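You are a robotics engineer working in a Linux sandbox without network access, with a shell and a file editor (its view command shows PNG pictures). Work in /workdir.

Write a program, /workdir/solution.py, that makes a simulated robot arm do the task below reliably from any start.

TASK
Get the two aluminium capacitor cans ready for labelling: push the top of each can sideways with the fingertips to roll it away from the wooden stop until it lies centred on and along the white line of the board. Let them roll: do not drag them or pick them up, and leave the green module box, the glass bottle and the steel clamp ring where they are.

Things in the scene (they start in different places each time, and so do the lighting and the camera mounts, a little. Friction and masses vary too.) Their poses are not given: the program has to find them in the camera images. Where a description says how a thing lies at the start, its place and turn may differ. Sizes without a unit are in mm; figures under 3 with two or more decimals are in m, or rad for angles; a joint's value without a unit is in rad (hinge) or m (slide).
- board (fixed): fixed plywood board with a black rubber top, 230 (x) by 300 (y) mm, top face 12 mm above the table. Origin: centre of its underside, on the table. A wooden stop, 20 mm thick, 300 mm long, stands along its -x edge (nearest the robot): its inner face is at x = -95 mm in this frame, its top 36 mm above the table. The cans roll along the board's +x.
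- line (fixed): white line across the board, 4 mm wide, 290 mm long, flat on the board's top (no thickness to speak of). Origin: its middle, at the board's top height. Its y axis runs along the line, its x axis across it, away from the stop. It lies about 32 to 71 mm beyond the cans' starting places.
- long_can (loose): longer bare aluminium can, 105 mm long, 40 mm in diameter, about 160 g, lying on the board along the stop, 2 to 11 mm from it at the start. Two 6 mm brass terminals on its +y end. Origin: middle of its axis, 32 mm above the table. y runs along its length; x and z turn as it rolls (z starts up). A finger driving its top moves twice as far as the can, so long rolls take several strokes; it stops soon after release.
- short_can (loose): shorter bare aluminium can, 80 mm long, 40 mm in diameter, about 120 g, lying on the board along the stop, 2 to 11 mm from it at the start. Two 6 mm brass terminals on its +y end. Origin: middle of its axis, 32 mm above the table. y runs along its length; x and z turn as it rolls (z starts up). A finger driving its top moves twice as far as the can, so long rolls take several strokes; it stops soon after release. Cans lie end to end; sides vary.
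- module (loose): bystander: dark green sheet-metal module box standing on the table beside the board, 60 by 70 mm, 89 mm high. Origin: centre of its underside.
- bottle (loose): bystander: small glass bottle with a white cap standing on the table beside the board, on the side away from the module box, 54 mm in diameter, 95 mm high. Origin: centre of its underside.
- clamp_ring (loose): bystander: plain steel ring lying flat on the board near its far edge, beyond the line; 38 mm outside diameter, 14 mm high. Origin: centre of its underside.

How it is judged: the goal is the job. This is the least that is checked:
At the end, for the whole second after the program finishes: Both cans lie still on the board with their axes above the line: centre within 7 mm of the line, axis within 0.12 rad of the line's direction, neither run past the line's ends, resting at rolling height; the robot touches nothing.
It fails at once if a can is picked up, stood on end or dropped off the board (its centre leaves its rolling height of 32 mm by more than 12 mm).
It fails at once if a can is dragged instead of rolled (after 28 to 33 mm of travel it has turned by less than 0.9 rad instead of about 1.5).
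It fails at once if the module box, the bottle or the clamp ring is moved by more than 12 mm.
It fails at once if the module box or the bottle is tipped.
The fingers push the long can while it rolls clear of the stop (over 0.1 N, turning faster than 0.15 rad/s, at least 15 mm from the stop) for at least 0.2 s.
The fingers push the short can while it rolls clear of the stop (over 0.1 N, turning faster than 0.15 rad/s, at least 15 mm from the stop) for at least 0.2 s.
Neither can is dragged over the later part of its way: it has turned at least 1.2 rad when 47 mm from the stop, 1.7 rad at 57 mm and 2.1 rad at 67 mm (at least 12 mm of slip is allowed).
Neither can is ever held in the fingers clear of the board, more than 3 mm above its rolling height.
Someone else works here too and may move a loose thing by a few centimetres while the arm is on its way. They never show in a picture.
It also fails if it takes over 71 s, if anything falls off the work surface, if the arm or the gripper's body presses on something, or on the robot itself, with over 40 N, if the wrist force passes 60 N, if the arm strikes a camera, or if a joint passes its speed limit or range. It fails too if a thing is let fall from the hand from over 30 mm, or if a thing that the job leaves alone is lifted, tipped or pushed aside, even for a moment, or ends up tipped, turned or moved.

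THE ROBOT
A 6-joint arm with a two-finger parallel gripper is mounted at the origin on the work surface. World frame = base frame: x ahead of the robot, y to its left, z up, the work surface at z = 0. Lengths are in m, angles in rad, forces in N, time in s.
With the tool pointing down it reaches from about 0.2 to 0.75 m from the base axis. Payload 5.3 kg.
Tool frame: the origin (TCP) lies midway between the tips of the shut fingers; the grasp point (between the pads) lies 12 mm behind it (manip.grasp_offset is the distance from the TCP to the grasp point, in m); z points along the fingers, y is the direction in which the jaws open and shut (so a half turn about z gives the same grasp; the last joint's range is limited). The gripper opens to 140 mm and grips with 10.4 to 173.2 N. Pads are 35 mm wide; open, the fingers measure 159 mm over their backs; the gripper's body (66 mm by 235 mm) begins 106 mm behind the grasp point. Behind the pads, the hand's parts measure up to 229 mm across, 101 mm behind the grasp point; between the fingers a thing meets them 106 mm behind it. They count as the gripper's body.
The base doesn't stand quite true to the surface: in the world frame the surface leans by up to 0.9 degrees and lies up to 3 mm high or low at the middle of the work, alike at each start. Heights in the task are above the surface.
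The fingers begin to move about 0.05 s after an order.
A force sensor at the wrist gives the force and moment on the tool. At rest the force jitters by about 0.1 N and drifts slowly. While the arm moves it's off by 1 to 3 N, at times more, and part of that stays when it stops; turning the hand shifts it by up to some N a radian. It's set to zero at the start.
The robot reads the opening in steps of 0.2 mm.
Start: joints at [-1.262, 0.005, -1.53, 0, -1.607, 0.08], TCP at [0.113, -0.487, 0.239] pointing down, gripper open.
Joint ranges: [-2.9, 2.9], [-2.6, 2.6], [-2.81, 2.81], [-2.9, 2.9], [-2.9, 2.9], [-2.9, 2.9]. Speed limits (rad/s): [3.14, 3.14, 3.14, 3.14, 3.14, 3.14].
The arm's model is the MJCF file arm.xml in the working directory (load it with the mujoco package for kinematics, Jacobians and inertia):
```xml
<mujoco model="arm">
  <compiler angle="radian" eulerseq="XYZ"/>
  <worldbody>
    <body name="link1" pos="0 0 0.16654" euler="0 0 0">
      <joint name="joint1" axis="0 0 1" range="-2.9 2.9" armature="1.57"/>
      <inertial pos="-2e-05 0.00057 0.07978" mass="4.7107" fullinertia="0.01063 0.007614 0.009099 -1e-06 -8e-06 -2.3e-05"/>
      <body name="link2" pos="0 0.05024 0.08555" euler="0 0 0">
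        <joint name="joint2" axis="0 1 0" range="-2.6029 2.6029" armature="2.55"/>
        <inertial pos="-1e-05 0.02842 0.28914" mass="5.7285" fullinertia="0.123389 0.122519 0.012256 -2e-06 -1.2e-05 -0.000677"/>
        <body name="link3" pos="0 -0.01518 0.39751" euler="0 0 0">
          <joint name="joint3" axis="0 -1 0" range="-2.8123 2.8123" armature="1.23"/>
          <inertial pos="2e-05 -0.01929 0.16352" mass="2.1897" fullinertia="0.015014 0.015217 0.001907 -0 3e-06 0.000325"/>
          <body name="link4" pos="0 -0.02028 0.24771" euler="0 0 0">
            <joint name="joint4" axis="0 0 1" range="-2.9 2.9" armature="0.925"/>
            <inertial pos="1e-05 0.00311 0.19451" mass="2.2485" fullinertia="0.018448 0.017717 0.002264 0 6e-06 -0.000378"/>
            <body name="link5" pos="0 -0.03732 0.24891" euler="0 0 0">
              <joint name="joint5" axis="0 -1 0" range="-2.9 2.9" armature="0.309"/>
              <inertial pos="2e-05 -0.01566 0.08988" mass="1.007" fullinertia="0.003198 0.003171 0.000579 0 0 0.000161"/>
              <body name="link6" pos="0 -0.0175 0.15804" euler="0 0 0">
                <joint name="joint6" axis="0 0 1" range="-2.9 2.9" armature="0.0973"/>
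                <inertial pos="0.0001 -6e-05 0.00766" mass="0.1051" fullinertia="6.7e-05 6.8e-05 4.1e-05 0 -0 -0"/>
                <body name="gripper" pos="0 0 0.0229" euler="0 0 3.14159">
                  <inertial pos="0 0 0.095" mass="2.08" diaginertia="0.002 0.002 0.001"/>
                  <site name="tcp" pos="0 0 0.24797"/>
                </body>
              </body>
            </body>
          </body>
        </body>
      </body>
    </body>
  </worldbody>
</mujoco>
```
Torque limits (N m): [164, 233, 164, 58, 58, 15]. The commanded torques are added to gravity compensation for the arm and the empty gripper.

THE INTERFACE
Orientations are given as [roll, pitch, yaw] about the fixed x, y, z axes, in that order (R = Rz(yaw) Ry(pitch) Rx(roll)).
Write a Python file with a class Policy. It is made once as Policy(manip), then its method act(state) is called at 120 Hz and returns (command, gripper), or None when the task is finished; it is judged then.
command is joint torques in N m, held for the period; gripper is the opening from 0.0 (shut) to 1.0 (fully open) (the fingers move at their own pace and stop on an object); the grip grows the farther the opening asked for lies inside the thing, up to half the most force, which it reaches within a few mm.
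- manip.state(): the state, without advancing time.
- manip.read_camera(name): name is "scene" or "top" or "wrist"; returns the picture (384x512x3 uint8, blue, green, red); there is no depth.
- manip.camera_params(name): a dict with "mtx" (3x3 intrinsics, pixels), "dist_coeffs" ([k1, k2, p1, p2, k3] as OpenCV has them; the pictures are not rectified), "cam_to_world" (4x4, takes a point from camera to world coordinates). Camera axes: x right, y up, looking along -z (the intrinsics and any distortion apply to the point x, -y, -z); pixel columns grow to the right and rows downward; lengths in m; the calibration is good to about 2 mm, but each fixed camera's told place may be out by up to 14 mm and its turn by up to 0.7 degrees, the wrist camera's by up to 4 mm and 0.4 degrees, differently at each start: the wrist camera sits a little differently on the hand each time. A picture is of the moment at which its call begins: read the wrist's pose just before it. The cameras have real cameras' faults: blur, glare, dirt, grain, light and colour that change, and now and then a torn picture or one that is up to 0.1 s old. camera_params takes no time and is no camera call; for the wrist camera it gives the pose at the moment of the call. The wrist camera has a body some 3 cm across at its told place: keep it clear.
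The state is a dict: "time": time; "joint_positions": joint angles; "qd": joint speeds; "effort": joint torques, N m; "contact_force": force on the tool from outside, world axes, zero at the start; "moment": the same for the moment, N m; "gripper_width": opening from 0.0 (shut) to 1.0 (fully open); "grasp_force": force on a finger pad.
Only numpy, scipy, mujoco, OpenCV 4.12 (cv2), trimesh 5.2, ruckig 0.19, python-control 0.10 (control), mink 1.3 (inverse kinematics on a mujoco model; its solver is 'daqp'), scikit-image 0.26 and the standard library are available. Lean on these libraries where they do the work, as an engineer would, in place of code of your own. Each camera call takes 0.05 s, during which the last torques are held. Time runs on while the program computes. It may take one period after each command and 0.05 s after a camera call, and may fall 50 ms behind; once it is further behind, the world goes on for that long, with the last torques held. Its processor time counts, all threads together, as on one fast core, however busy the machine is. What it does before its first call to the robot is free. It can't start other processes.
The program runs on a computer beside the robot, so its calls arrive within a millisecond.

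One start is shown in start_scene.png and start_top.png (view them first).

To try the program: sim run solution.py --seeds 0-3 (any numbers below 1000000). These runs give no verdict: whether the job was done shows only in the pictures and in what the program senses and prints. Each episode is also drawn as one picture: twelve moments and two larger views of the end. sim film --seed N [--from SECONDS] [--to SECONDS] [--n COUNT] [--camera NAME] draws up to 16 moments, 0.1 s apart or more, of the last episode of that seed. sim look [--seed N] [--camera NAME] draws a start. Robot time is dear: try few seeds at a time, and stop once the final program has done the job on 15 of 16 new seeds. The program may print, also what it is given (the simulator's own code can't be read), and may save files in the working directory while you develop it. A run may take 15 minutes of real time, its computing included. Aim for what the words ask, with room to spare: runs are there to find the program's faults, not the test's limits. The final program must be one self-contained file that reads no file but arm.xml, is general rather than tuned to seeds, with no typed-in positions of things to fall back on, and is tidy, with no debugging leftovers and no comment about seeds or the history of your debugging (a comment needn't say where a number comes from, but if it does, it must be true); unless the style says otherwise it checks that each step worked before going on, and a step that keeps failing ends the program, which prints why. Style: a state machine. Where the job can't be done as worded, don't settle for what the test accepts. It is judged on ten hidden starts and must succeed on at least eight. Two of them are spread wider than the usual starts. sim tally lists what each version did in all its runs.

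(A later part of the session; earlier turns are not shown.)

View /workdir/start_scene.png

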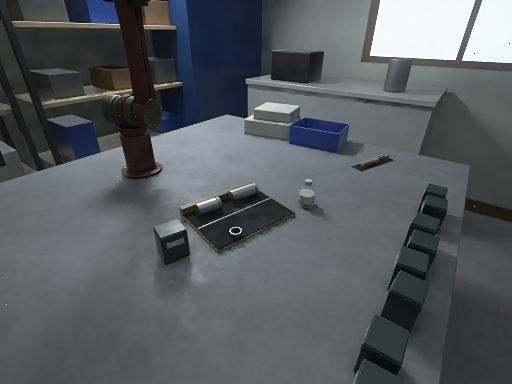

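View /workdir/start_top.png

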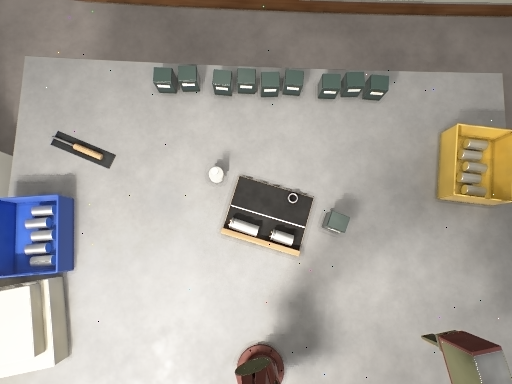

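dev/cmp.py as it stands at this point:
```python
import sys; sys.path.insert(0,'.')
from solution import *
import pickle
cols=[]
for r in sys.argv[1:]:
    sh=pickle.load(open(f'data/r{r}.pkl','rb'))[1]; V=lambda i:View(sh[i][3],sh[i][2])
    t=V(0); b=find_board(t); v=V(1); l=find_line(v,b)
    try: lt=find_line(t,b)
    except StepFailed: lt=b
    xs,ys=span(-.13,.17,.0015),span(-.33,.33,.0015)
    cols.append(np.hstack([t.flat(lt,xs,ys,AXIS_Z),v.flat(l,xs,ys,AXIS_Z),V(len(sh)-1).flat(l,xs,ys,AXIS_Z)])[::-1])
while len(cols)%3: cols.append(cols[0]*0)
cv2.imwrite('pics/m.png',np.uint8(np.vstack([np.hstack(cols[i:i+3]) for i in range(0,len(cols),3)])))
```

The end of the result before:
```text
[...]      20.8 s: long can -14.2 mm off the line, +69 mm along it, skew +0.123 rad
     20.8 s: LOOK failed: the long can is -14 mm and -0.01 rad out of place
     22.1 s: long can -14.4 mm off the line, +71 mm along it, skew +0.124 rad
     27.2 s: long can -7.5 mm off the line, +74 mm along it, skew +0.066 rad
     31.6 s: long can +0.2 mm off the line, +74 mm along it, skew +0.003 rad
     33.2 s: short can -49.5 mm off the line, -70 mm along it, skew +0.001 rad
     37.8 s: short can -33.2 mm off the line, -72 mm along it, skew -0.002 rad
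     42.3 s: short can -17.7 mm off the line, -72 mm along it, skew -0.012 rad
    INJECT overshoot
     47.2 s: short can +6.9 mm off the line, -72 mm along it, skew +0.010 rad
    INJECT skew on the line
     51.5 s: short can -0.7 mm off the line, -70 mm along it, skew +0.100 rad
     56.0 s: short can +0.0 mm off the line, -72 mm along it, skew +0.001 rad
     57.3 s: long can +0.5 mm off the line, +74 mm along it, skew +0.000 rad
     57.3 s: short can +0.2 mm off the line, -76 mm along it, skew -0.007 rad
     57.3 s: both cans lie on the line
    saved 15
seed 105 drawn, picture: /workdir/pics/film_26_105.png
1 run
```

```bash
cd /workdir; md5sum solution.py; sim run solution.py --seeds 200-207 > data/b.txt; cat > dev/summ.py <<'EOF'
import sys,re
for blk in re.split(r'(?m)^(?=seed \d+: )',open(sys.argv[1]).read())[1:]:
    L=[l for l in blk.splitlines() if 'drawn' not in l and not re.match(r'\d+ run',l)]
    print(L[0],L[1].split('): ')[-1]); 
    for l in L[3:5]+[l for l in L[5:-3] if 'failed' in l]+L[-3:]: print(l)
EOF
python dev/summ.py data/b.txt
```

```text
df78bedb4cba887a2ddea8e1058b65c9  solution.py
seed 200: ran (36.98 s, 1.43 s of it while the program computed) {'wrist_N': 8.75, 'joint_speed': 0.42}
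      2.5 s: long can -55.9 mm off the line, -70 mm along it, skew -0.012 rad
      2.5 s: short can -56.0 mm off the line, +69 mm along it, skew -0.021 rad
     35.4 s: long can -0.1 mm off the line, -70 mm along it, skew +0.001 rad
     35.4 s: short can -0.1 mm off the line, +70 mm along it, skew +0.001 rad
     35.4 s: both cans lie on the line
seed 201: ran (37.56 s, 1.57 s of it while the program computed) {'wrist_N': 9.22, 'joint_speed': 0.42}
      2.3 s: long can -55.3 mm off the line, +72 mm along it, skew +0.003 rad
      2.3 s: short can -59.4 mm off the line, -77 mm along it, skew -0.012 rad
     35.9 s: long can -0.2 mm off the line, +72 mm along it, skew +0.001 rad
     35.9 s: short can -0.6 mm off the line, -78 mm along it, skew -0.001 rad
     35.9 s: both cans lie on the line
seed 202: ran (28.48 s, 1.06 s of it while the program computed) {'wrist_N': 11.24, 'joint_speed': 0.42}
      2.3 s: long can -44.4 mm off the line, -73 mm along it, skew +0.027 rad
      2.3 s: short can -45.8 mm off the line, +74 mm along it, skew +0.013 rad
     26.9 s: long can +0.3 mm off the line, -72 mm along it, skew +0.008 rad
     26.9 s: short can -0.3 mm off the line, +74 mm along it, skew -0.006 rad
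     26.9 s: both cans lie on the line
seed 203: ran (28.05 s, 0.98 s of it while the program computed) {'wrist_N': 9.78, 'joint_speed': 0.42}
      2.3 s: long can -43.5 mm off the line, +71 mm along it, skew -0.015 rad
      2.3 s: short can -43.4 mm off the line, -72 mm along it, skew +0.024 rad
     26.5 s: long can +0.1 mm off the line, +70 mm along it, skew -0.009 rad
     26.5 s: short can -0.4 mm off the line, -72 mm along it, skew +0.006 rad
     26.5 s: both cans lie on the line
seed 204: ran (27.47 s, 1.1 s of it while the program computed) {'wrist_N': 8.44, 'joint_speed': 0.42}
      2.4 s: long can -32.3 mm off the line, +73 mm along it, skew -0.027 rad
      2.4 s: short can -36.8 mm off the line, -75 mm along it, skew -0.039 rad
     25.8 s: long can -0.0 mm off the line, +72 mm along it, skew -0.001 rad
     25.8 s: short can -0.2 mm off the line, -76 mm along it, skew -0.001 rad
     25.8 s: both cans lie on the line
seed 205: ran (36.03 s, 1.26 s of it while the program computed) {'wrist_N': 9.74, 'joint_speed': 0.42}
      2.4 s: long can -49.2 mm off the line, +74 mm along it, skew +0.006 rad
      2.4 s: short can -48.8 mm off the line, -71 mm along it, skew +0.027 rad
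     34.5 s: long can +0.1 mm off the line, +74 mm along it, skew -0.002 rad
     34.5 s: short can -0.2 mm off the line, -70 mm along it, skew +0.003 rad
     34.5 s: both cans lie on the line
seed 206: ran (37.68 s, 1.55 s of it while the program computed) {'wrist_N': 9.2, 'joint_speed': 0.38}
      2.0 s: long can -63.6 mm off the line, +72 mm along it, skew +0.026 rad
      2.0 s: short can -62.5 mm off the line, -76 mm along it, skew +0.005 rad
     36.1 s: long can +1.0 mm off the line, +74 mm along it, skew -0.001 rad
     36.1 s: short can -0.4 mm off the line, -76 mm along it, skew +0.001 rad
     36.1 s: both cans lie on the line
seed 207: ran (37.62 s, 1.35 s of it while the program computed) {'wrist_N': 9.65, 'joint_speed': 0.42}
      2.4 s: long can -61.1 mm off the line, +76 mm along it, skew +0.007 rad
      2.4 s: short can -61.5 mm off the line, -72 mm along it, skew -0.015 rad
     36.1 s: long can +1.1 mm off the line, +76 mm along it, skew +0.004 rad
     36.1 s: short can +0.9 mm off the line, -72 mm along it, skew +0.003 rad
     36.1 s: both cans lie on the line
```

```bash
cd /workdir; sim run solution.py --seeds 208-215 > data/c.txt; python dev/summ.py data/c.txt; python - <<'EOF'
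import re,cv2,numpy as np
fs=re.findall(r'picture: (\S+)',open('data/b.txt').read()+open('data/c.txt').read())
ims=[cv2.imread(f)[675:975,20:600] for f in fs]
cv2.imwrite('pics/m.png',cv2.resize(np.vstack([np.hstack(ims[i:i+4]) for i in range(0,16,4)]),None,fx=.85,fy=.85,interpolation=cv2.INTER_AREA))
EOF
sim film --seed 207 --from 5.5 --to 9 --n 12 --camera wrist; sim tally
```

View /workdir/pics/m.png

```text
seed 208: ran (38.62 s, 1.62 s of it while the program computed) {'wrist_N': 9.98, 'joint_speed': 0.42}
      2.6 s: long can -68.6 mm off the line, -74 mm along it, skew +0.026 rad
      2.6 s: short can -67.6 mm off the line, +70 mm along it, skew +0.021 rad
     37.1 s: long can +1.1 mm off the line, -74 mm along it, skew +0.009 rad
     37.1 s: short can +0.5 mm off the line, +70 mm along it, skew -0.002 rad
     37.1 s: both cans lie on the line
seed 209: ran (28.14 s, 1.12 s of it while the program computed) {'wrist_N': 9.09, 'joint_speed': 0.42}
      2.4 s: long can -41.6 mm off the line, -71 mm along it, skew +0.028 rad
      2.4 s: short can -41.3 mm off the line, +72 mm along it, skew +0.008 rad
     26.6 s: long can +1.6 mm off the line, -72 mm along it, skew +0.012 rad
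     26.6 s: short can +1.3 mm off the line, +72 mm along it, skew +0.006 rad
     26.6 s: both cans lie on the line
seed 210: ran (27.58 s, 1.38 s of it while the program computed) {'wrist_N': 9.25, 'joint_speed': 0.39}
      2.2 s: long can -32.7 mm off the line, -69 mm along it, skew +0.024 rad
      2.2 s: short can -33.2 mm off the line, +73 mm along it, skew -0.013 rad
     25.9 s: long can -0.2 mm off the line, -68 mm along it, skew -0.001 rad
     25.9 s: short can -0.9 mm off the line, +74 mm along it, skew -0.000 rad
     25.9 s: both cans lie on the line
seed 211: ran (32.57 s, 1.38 s of it while the program computed) {'wrist_N': 9.5, 'joint_speed': 0.42}
      2.4 s: long can -45.9 mm off the line, +73 mm along it, skew -0.022 rad
      2.4 s: short can -45.6 mm off the line, -72 mm along it, skew -0.026 rad
     31.0 s: long can -0.0 mm off the line, +70 mm along it, skew -0.001 rad
     31.0 s: short can +0.1 mm off the line, -72 mm along it, skew -0.007 rad
     31.0 s: both cans lie on the line
seed 212: ran (28.19 s, 1.11 s of it while the program computed) {'wrist_N': 9.45, 'joint_speed': 0.35}
      2.3 s: long can -39.7 mm off the line, -75 mm along it, skew +0.031 rad
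      2.3 s: short can -41.8 mm off the line, +75 mm along it, skew +0.017 rad
     26.6 s: long can +1.6 mm off the line, -72 mm along it, skew +0.006 rad
     26.6 s: short can +0.2 mm off the line, +74 mm along it, skew +0.011 rad
     26.6 s: both cans lie on the line
seed 213: ran (36.8 s, 1.5 s of it while the program computed) {'wrist_N': 9.16, 'joint_speed': 0.42}
      2.5 s: long can -49.0 mm off the line, +69 mm along it, skew +0.025 rad
      2.5 s: short can -48.7 mm off the line, -75 mm along it, skew +0.035 rad
     35.2 s: long can +0.5 mm off the line, +68 mm along it, skew -0.004 rad
     35.2 s: short can +1.0 mm off the line, -74 mm along it, skew +0.018 rad
     35.2 s: both cans lie on the line
seed 214: ran (36.34 s, 1.45 s of it while the program computed) {'wrist_N': 9.02, 'joint_speed': 0.29}
      2.4 s: long can -49.7 mm off the line, +75 mm along it, skew -0.013 rad
      2.4 s: short can -48.4 mm off the line, -72 mm along it, skew +0.009 rad
     34.8 s: long can +0.1 mm off the line, +72 mm along it, skew -0.018 rad
     34.8 s: short can -0.2 mm off the line, -70 mm along it, skew +0.008 rad
     34.8 s: both cans lie on the line
seed 215: ran (36.54 s, 1.48 s of it while the program computed) {'wrist_N': 8.79, 'joint_speed': 0.29}
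      2.3 s: long can -52.0 mm off the line, -72 mm along it, skew -0.016 rad
      2.3 s: short can -50.2 mm off the line, +71 mm along it, skew +0.016 rad
     34.9 s: long can +0.3 mm off the line, -72 mm along it, skew -0.016 rad
     34.9 s: short can -0.4 mm off the line, +72 mm along it, skew +0.014 rad
     34.9 s: both cans lie on the line
picture: /workdir/pics/part_0_207.png
version 1, dev/probe1.py: 1 runs, on seeds 0; peak wrist force 2 N, highest fall 0 mm, largest shift of a thing to be left alone 0 mm
version 2, dev/dbg.py: 13 runs, on seeds 0-8,102,105; peak wrist force 26 N, highest fall 0 mm, largest shift of a thing to be left alone 0 mm
version 3, dev/steer.py: 1 runs, on seeds 7; peak wrist force 10 N, highest fall 0 mm, largest shift of a thing to be left alone 0 mm
version 4, dev/fault.py: 2 runs, on seeds 3,105; peak wrist force 11 N, highest fall 0 mm, largest shift of a thing to be left alone 0 mm
version 5, solution.py: 8 runs, on seeds 100-107; peak wrist force 11 N, highest fall 0 mm, largest shift of a thing to be left alone 0 mm
version 6, solution.py as it stands: 17 runs, on seeds 102,200-215; peak wrist force 11 N, highest fall 0 mm, largest shift of a thing to be left alone 0 mm
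```

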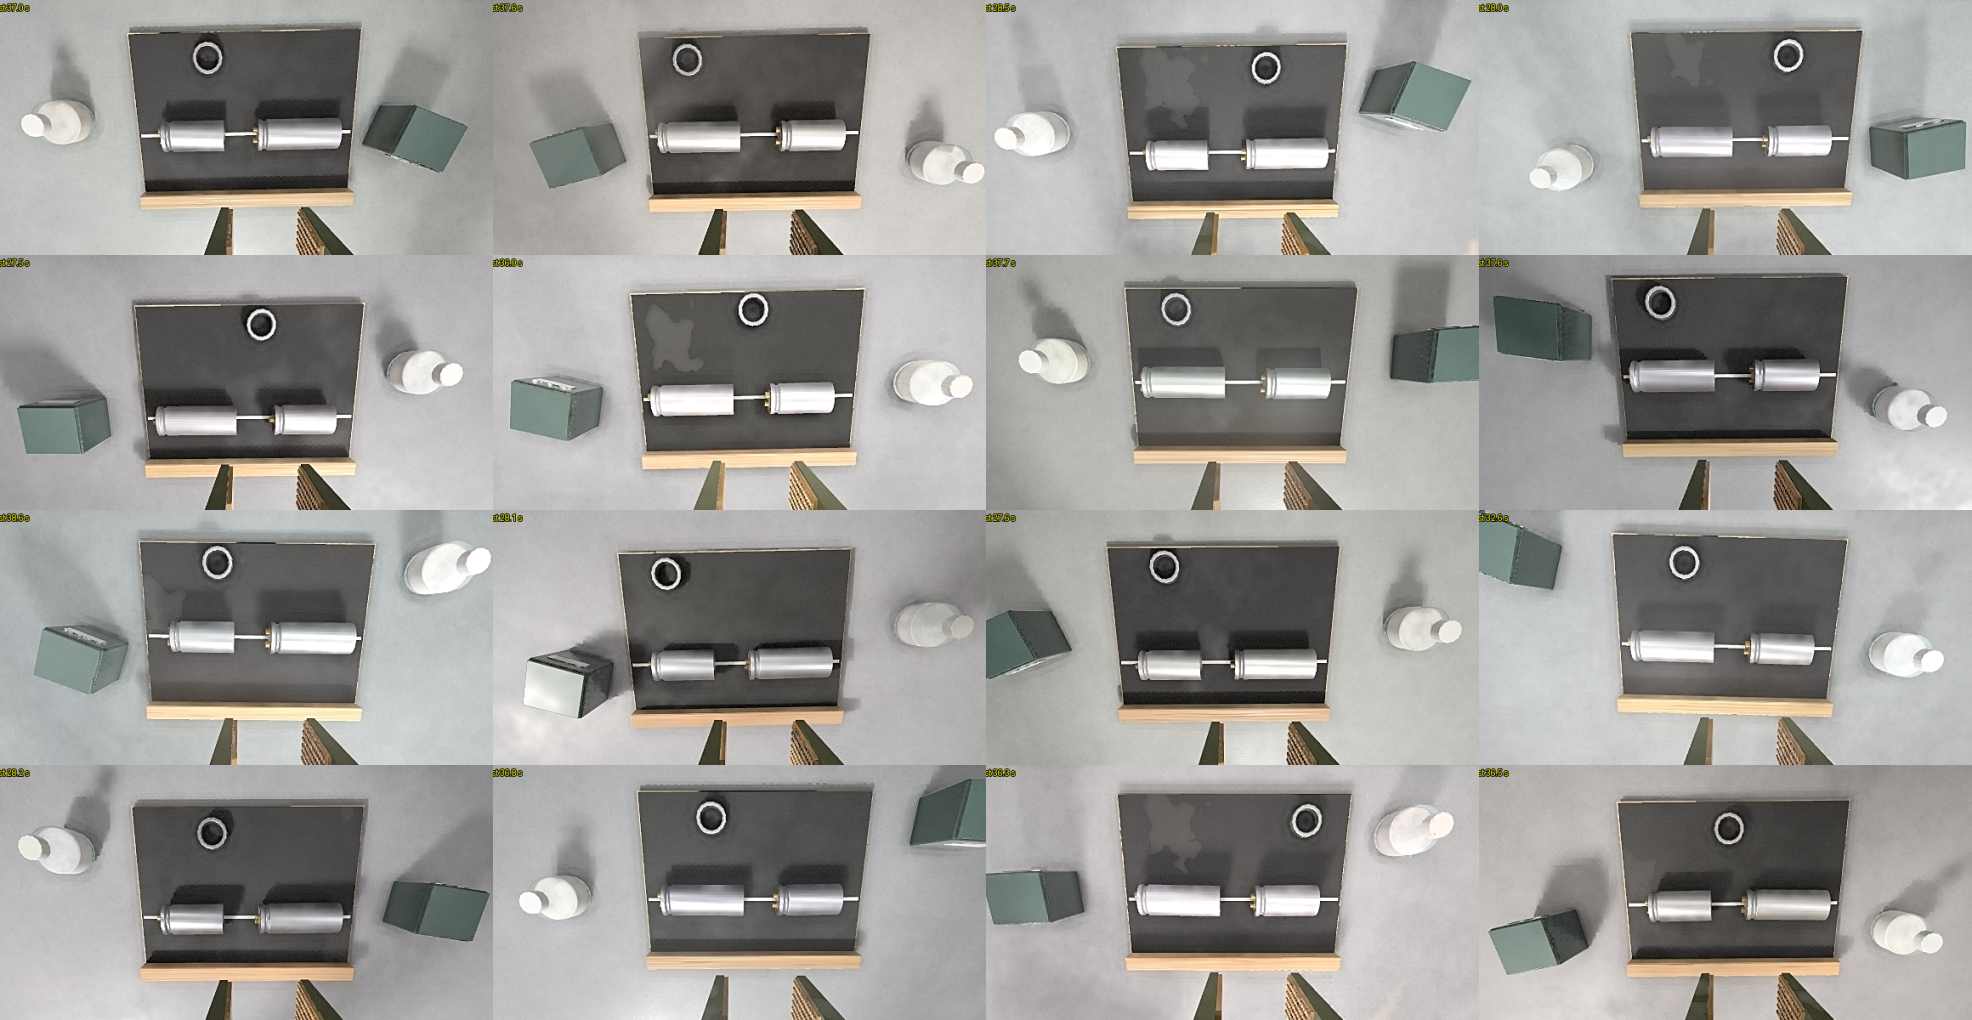

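View /workdir/pics/part_0_207.png

```bash
cd /workdir; md5sum solution.py; grep -c failed data/b.txt data/c.txt; sed -n '1,62p;395,640p' solution.py
```

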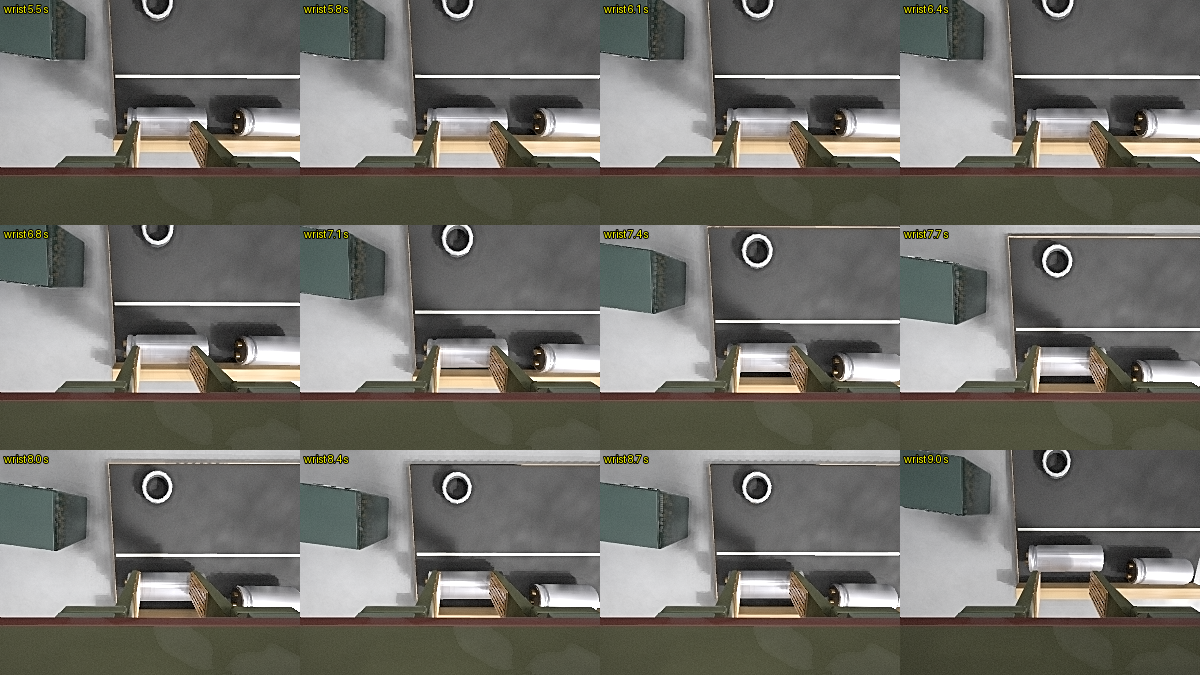

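```text
df78bedb4cba887a2ddea8e1058b65c9  solution.py
data/b.txt:0
data/c.txt:0
"""Roll two capacitor cans from the wooden stop onto the white line.

The top camera finds the board, the wrist camera the line and the cans.  The two flat
fingertips rest on top of a can with a regulated force and move sideways, so that the
can rolls between them and the board; turning the hand on the way steers it parallel
to the line.  Every stroke is checked by a new look.

Lengths are in m, angles in rad, forces in N and times in s.
"""
from dataclasses import dataclass
from enum import Enum, auto

import cv2
import mujoco
import numpy as np
from ruckig import InputParameter, Ruckig, Synchronization, Trajectory
from scipy.ndimage import gaussian_filter1d, grey_opening, maximum_filter1d, uniform_filter1d
from scipy.optimize import least_squares
from scipy.spatial.transform import Rotation

cv2.setNumThreads(1)

# The robot and the things.
PERIOD = 1 / 120
FULL_OPENING = 0.140
BOARD_SIZE = (0.230, 0.300)
BOARD_Z = 0.012
STOP_FACE = -0.095
RUBBER_DEPTH = BOARD_SIZE[0] / 2 - STOP_FACE
LINE_LENGTH = 0.290
RADIUS = 0.020
AXIS_Z = BOARD_Z + RADIUS
CAN_TOP = AXIS_Z + RADIUS
CAN_LENGTH = {"long": 0.105, "short": 0.080}

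# Where the fingertips wait for a picture: how far behind the thing, and how high.
SURVEY_BACK, SURVEY_Z = 0.060, 0.220
LOOK_BACK, LOOK_Z = 0.040, 0.085
# How that place shifts (x, y, z) with the number of failures.
VIEW_SHIFTS = [(0, 0, 0), (-0.015, 0.03, 0.03), (-0.04, -0.03, 0.03), (0, -0.02, 0.06), (-0.05, 0.02, 0.06)]

# A stroke.
MAX_ROLL = 0.024         # the can's top travels this far along the 35 mm of the fingertips
MAX_TWIST = 0.12
SPREAD = 0.6             # gap between the fingers, as a share of the can's length
PRESS = 7.0
MAX_FORCE = 25.0
ADMITTANCE = 0.001       # m/s per N of force error

# When to stop.
ON_LINE = 0.002
PARALLEL = 0.03
MAX_TRIES = len(VIEW_SHIFTS)
LAST_START = 61.0        # a stroke begun later might not be over and checked in time

# Limits of speed, acceleration and jerk, each for x, y, z and yaw.
TRAVEL = ([0.4, 0.4, 0.3, 1.2], [1.0, 1.0, 1.0, 3.0], [6.0, 6.0, 6.0, 20.0])
NEAR = ([0.2, 0.2, 0.15, 0.8], [0.7, 0.7, 0.7, 3.0], [6.0, 6.0, 6.0, 20.0])
STROKE = ([0.045, 0.045, 0.045, 0.15], [0.15, 0.15, 0.15, 0.6], [1.5, 1.5, 1.5, 6.0])


class StepFailed(Exception):
class State(Enum):
    FIND_BOARD = auto()
    SURVEY = auto()
    LOOK = auto()
    TOUCH = auto()
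    ROLL = auto()
    RELEASE = auto()
    INSPECT = auto()
    DONE = auto()


class Policy:
    """Each state is a generator that yields joint torques and returns the next state."""

    def __init__(self, manip):
        self.manip = manip
        self.arm = Arm()
        self.sensed = None
        self.board = self.line = self.stop_x = None
        self.cans = {}
        self.todo = list(CAN_LENGTH)     # the first is the can being worked on
        self.opening = SPREAD * CAN_LENGTH[self.todo[0]]
        self.roll = self.twist = 0.0     # the can's planned travel and turn in this stroke
        self.stroked = False             # a stroke is done but not yet checked
        self.surprise = None             # an unexpected reading that waits for a second one
        self.touch_z = None              # where the fingertips last met a can's top
        self.tare = np.zeros(3)
        self.failures = 0                # since the last step forward
        self.machine = self.run()

    def act(self, state):
        self.sensed = state
        self.arm.sense(state)
        torque = next(self.machine, None)
        return None if torque is None else (torque, self.opening / FULL_OPENING)

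    def run(self):
        # For each state: what it does, and where to start again if it fails.
        table = {State.FIND_BOARD: (self.locate_board, State.FIND_BOARD),
                 State.SURVEY: (self.survey, State.SURVEY),
                 State.LOOK: (self.look, State.LOOK),
                 State.TOUCH: (self.touch, State.LOOK),
                 State.ROLL: (self.stroke, State.LOOK),
                 State.RELEASE: (self.release, State.LOOK),
                 State.INSPECT: (self.inspect, State.LOOK)}
        state = State.FIND_BOARD
        while state is not State.DONE:
            handler, retry = table[state]
            try:
                state = yield from handler()
            except StepFailed as failure:
                self.failures += 1
                self.report(f"{state.name} failed: {failure}")
                yield from self.rise()
                if self.failures >= MAX_TRIES or self.time > LAST_START:
                    self.report(f"giving up: {failure}")
                    return
                state = retry
        self.report("both cans lie on the line")

    # Building blocks.

    @property
    def time(self):
        return self.sensed["time"]

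    @property
    def force(self):
        return self.sensed["contact_force"] - self.tare

    def report(self, message):
        print(f"{self.time:5.1f} s: {message}")

    def rest(self, duration):
        end = self.time + duration
        while self.time < end:
            yield self.arm.rest()

    def move(self, goal, limits):
        trajectory = plan(self.arm.goal, goal, limits)
        # The clock has run on if a picture was just worked on: start from the next reading.
        yield self.arm.follow(self.arm.goal)
        start = self.time
        while self.time - start < trajectory.duration + 0.05:
            yield self.arm.follow(*trajectory.at_time(self.time - start))

    def rise(self):
        """Go straight up until the fingertips are well clear of the cans."""
        yield from self.move(self.arm.goal + [0, 0, max(LOOK_Z - self.arm.goal[2], 0), 0], NEAR)

    def photograph(self, camera):
        """Stand still for longer than a picture can be old, then take three."""
        yield from self.rest(0.12)
        params = self.manip.camera_params(camera)
        return View([self.manip.read_camera(camera) for _ in range(3)], params)

    def view_from(self, frame, back, z, limits):
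        """A wrist picture; after each failure from a new place, to get past glare and dirt."""
        x, y, up = VIEW_SHIFTS[self.failures]
        yield from self.move(hand_pose(frame.moved(x, y), -back, z + up), limits)
        return (yield from self.photograph("wrist"))

    def relation(self, name):
        """A can's offset from the line, its place along the line, and its skew."""
        can = self.cans[name]
        return np.append(self.line.to_local(can.origin), can.yaw - self.line.yaw)

    def measure(self, view, names):
        """Find the line and the named cans anew."""
        self.line = refit_line(view, self.line)
        rough = find_cans(view, self.line, self.stop_x, self.cans)
        for name in names:
            self.cans[name] = refit_can(view, self.line, self.stop_x, rough[name], CAN_LENGTH[name])
            offset, along, skew = self.relation(name)
            self.report(f"{name} can {1000 * offset:+.1f} mm off the line, "
                        f"{1000 * along:+.0f} mm along it, skew {skew:+.3f} rad")

    def check_can(self, view, name):
        """Measure a can.  If it is not where it should be, believe that only when a second view agrees."""
        belief, expected = self.cans[name], self.relation(name)
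        self.measure(view, [name])
        seen = self.relation(name)
        allowed = np.clip(0.6 * abs(self.roll), ON_LINE, 0.004) if self.stroked else 0.004
        if agree(seen, expected, allowed):
            if self.stroked:
                self.failures = 0
        elif self.surprise is None or not agree(seen, self.surprise, 0.003):
            self.cans[name], self.surprise = belief, seen
            miss, _, turn = seen - expected
            raise StepFailed(f"the {name} can is {1000 * miss:+.0f} mm and {turn:+.2f} rad out of place")
        self.stroked, self.surprise = False, None

    def on_line(self, name, slack=1.0):
        offset, _, skew = self.relation(name)
        return abs(offset) < slack * ON_LINE and abs(skew) < slack * PARALLEL

    def press(self, goal, velocity=(0, 0, 0, 0), acceleration=(0, 0, 0, 0)):
        """Follow the goal sideways while the height gives way to hold the pressing force."""
        if np.linalg.norm(self.force) > MAX_FORCE:
            raise StepFailed("the fingertips meet too much force")
        goal, velocity = np.array(goal), np.array(velocity, float)
        velocity[2] = np.clip(ADMITTANCE * (self.force[2] - PRESS), -0.01, 0.03)
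        goal[2] = self.arm.goal[2] + velocity[2] * PERIOD
        return self.arm.follow(goal, velocity, acceleration)

    # States.

    def locate_board(self):
        view = yield from self.photograph("top")
        self.board = find_board(view)
        self.failures = 0
        return State.SURVEY

    def survey(self):
        view = yield from self.view_from(self.board, SURVEY_BACK, SURVEY_Z, TRAVEL)
        self.line = find_line(view, self.board)
        self.stop_x = find_stop(view, self.line)
        self.cans = {}
        self.measure(view, CAN_LENGTH)
        self.failures = 0
        return State.LOOK

    def look(self):
        """Check the last stroke, and plan the next one."""
        if not self.todo:
            return State.INSPECT
        name = self.todo[0]
        self.opening = SPREAD * CAN_LENGTH[name]
        over = Frame(self.cans[name].origin, self.line.yaw)
        view = yield from self.view_from(over, LOOK_BACK, LOOK_Z, NEAR)
        self.check_can(view, name)
        if self.on_line(name):
            self.todo.pop(0)
            return State.LOOK
        if self.time > LAST_START:
            raise StepFailed("no time is left for another stroke")
        offset, _, skew = self.relation(name)
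        strokes = np.ceil(max(abs(offset) / MAX_ROLL, abs(skew) / MAX_TWIST))
        self.roll, self.twist = -offset / strokes, -skew / strokes
        return State.TOUCH

    def touch(self):
        """Land on the can's top, as far behind its axis as the stroke will end ahead of it."""
        known = self.touch_z is not None and not self.failures
        top, doubt = (self.touch_z, 0.005) if known else (CAN_TOP, 0.008)
        yield from self.move(hand_pose(self.cans[self.todo[0]], -self.roll / 2, top + doubt), NEAR)
        readings = []
        for _ in range(12):
            yield self.arm.follow(self.arm.goal)
            readings.append(self.sensed["contact_force"])
        self.tare = np.mean(readings[4:], axis=0)
        firm, deadline = 0, self.time + 4.0
        while firm < 6:
            if self.arm.goal[2] < top - doubt or self.time > deadline:
                raise StepFailed("there is no can under the fingertips")
            yield self.press(self.arm.goal)
            firm = firm + 1 if self.force[2] > 0.7 * PRESS else 0
        self.touch_z = self.arm.pose()[2]
        return State.ROLL

    def stroke(self):
        """Carry the can's top along by twice the way that the can is to roll."""
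        name = self.todo[0]
        rolled = self.cans[name].moved(0, 0, self.twist / 2).moved(self.roll, 0, self.twist / 2)
        end = hand_pose(rolled, self.roll / 2, self.arm.goal[2])
        trajectory, start = plan(self.arm.goal, end, STROKE), self.time
        while self.time - start < trajectory.duration + 0.1:
            yield self.press(*trajectory.at_time(self.time - start))
            if abs(self.arm.goal[2] - self.touch_z) > 0.003:
                raise StepFailed("the fingertips are no longer on top of the can")
        self.cans[name], self.stroked = rolled, True
        return State.RELEASE

    def release(self):
        yield from self.move(self.arm.goal + [0, 0, 0.007, 0], STROKE)
        if self.force[2] > 0.7 * PRESS:
            raise StepFailed("the fingertips still press on something")
        return State.LOOK

    def inspect(self):
        """Withdraw, and check both cans in one picture; being coarser, it is allowed twice the error."""
        view = yield from self.view_from(self.board, SURVEY_BACK, SURVEY_Z, TRAVEL)
        self.measure(view, CAN_LENGTH)
        self.todo = [name for name in CAN_LENGTH if not self.on_line(name, slack=2.0)]
        if self.todo:
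            raise StepFailed(f"the {self.todo[0]} can does not lie on the line")
        for name, length in CAN_LENGTH.items():
            if abs(self.relation(name)[1]) + length / 2 > LINE_LENGTH / 2:
                raise StepFailed(f"the {name} can runs past the end of the line")
        return State.DONE
```

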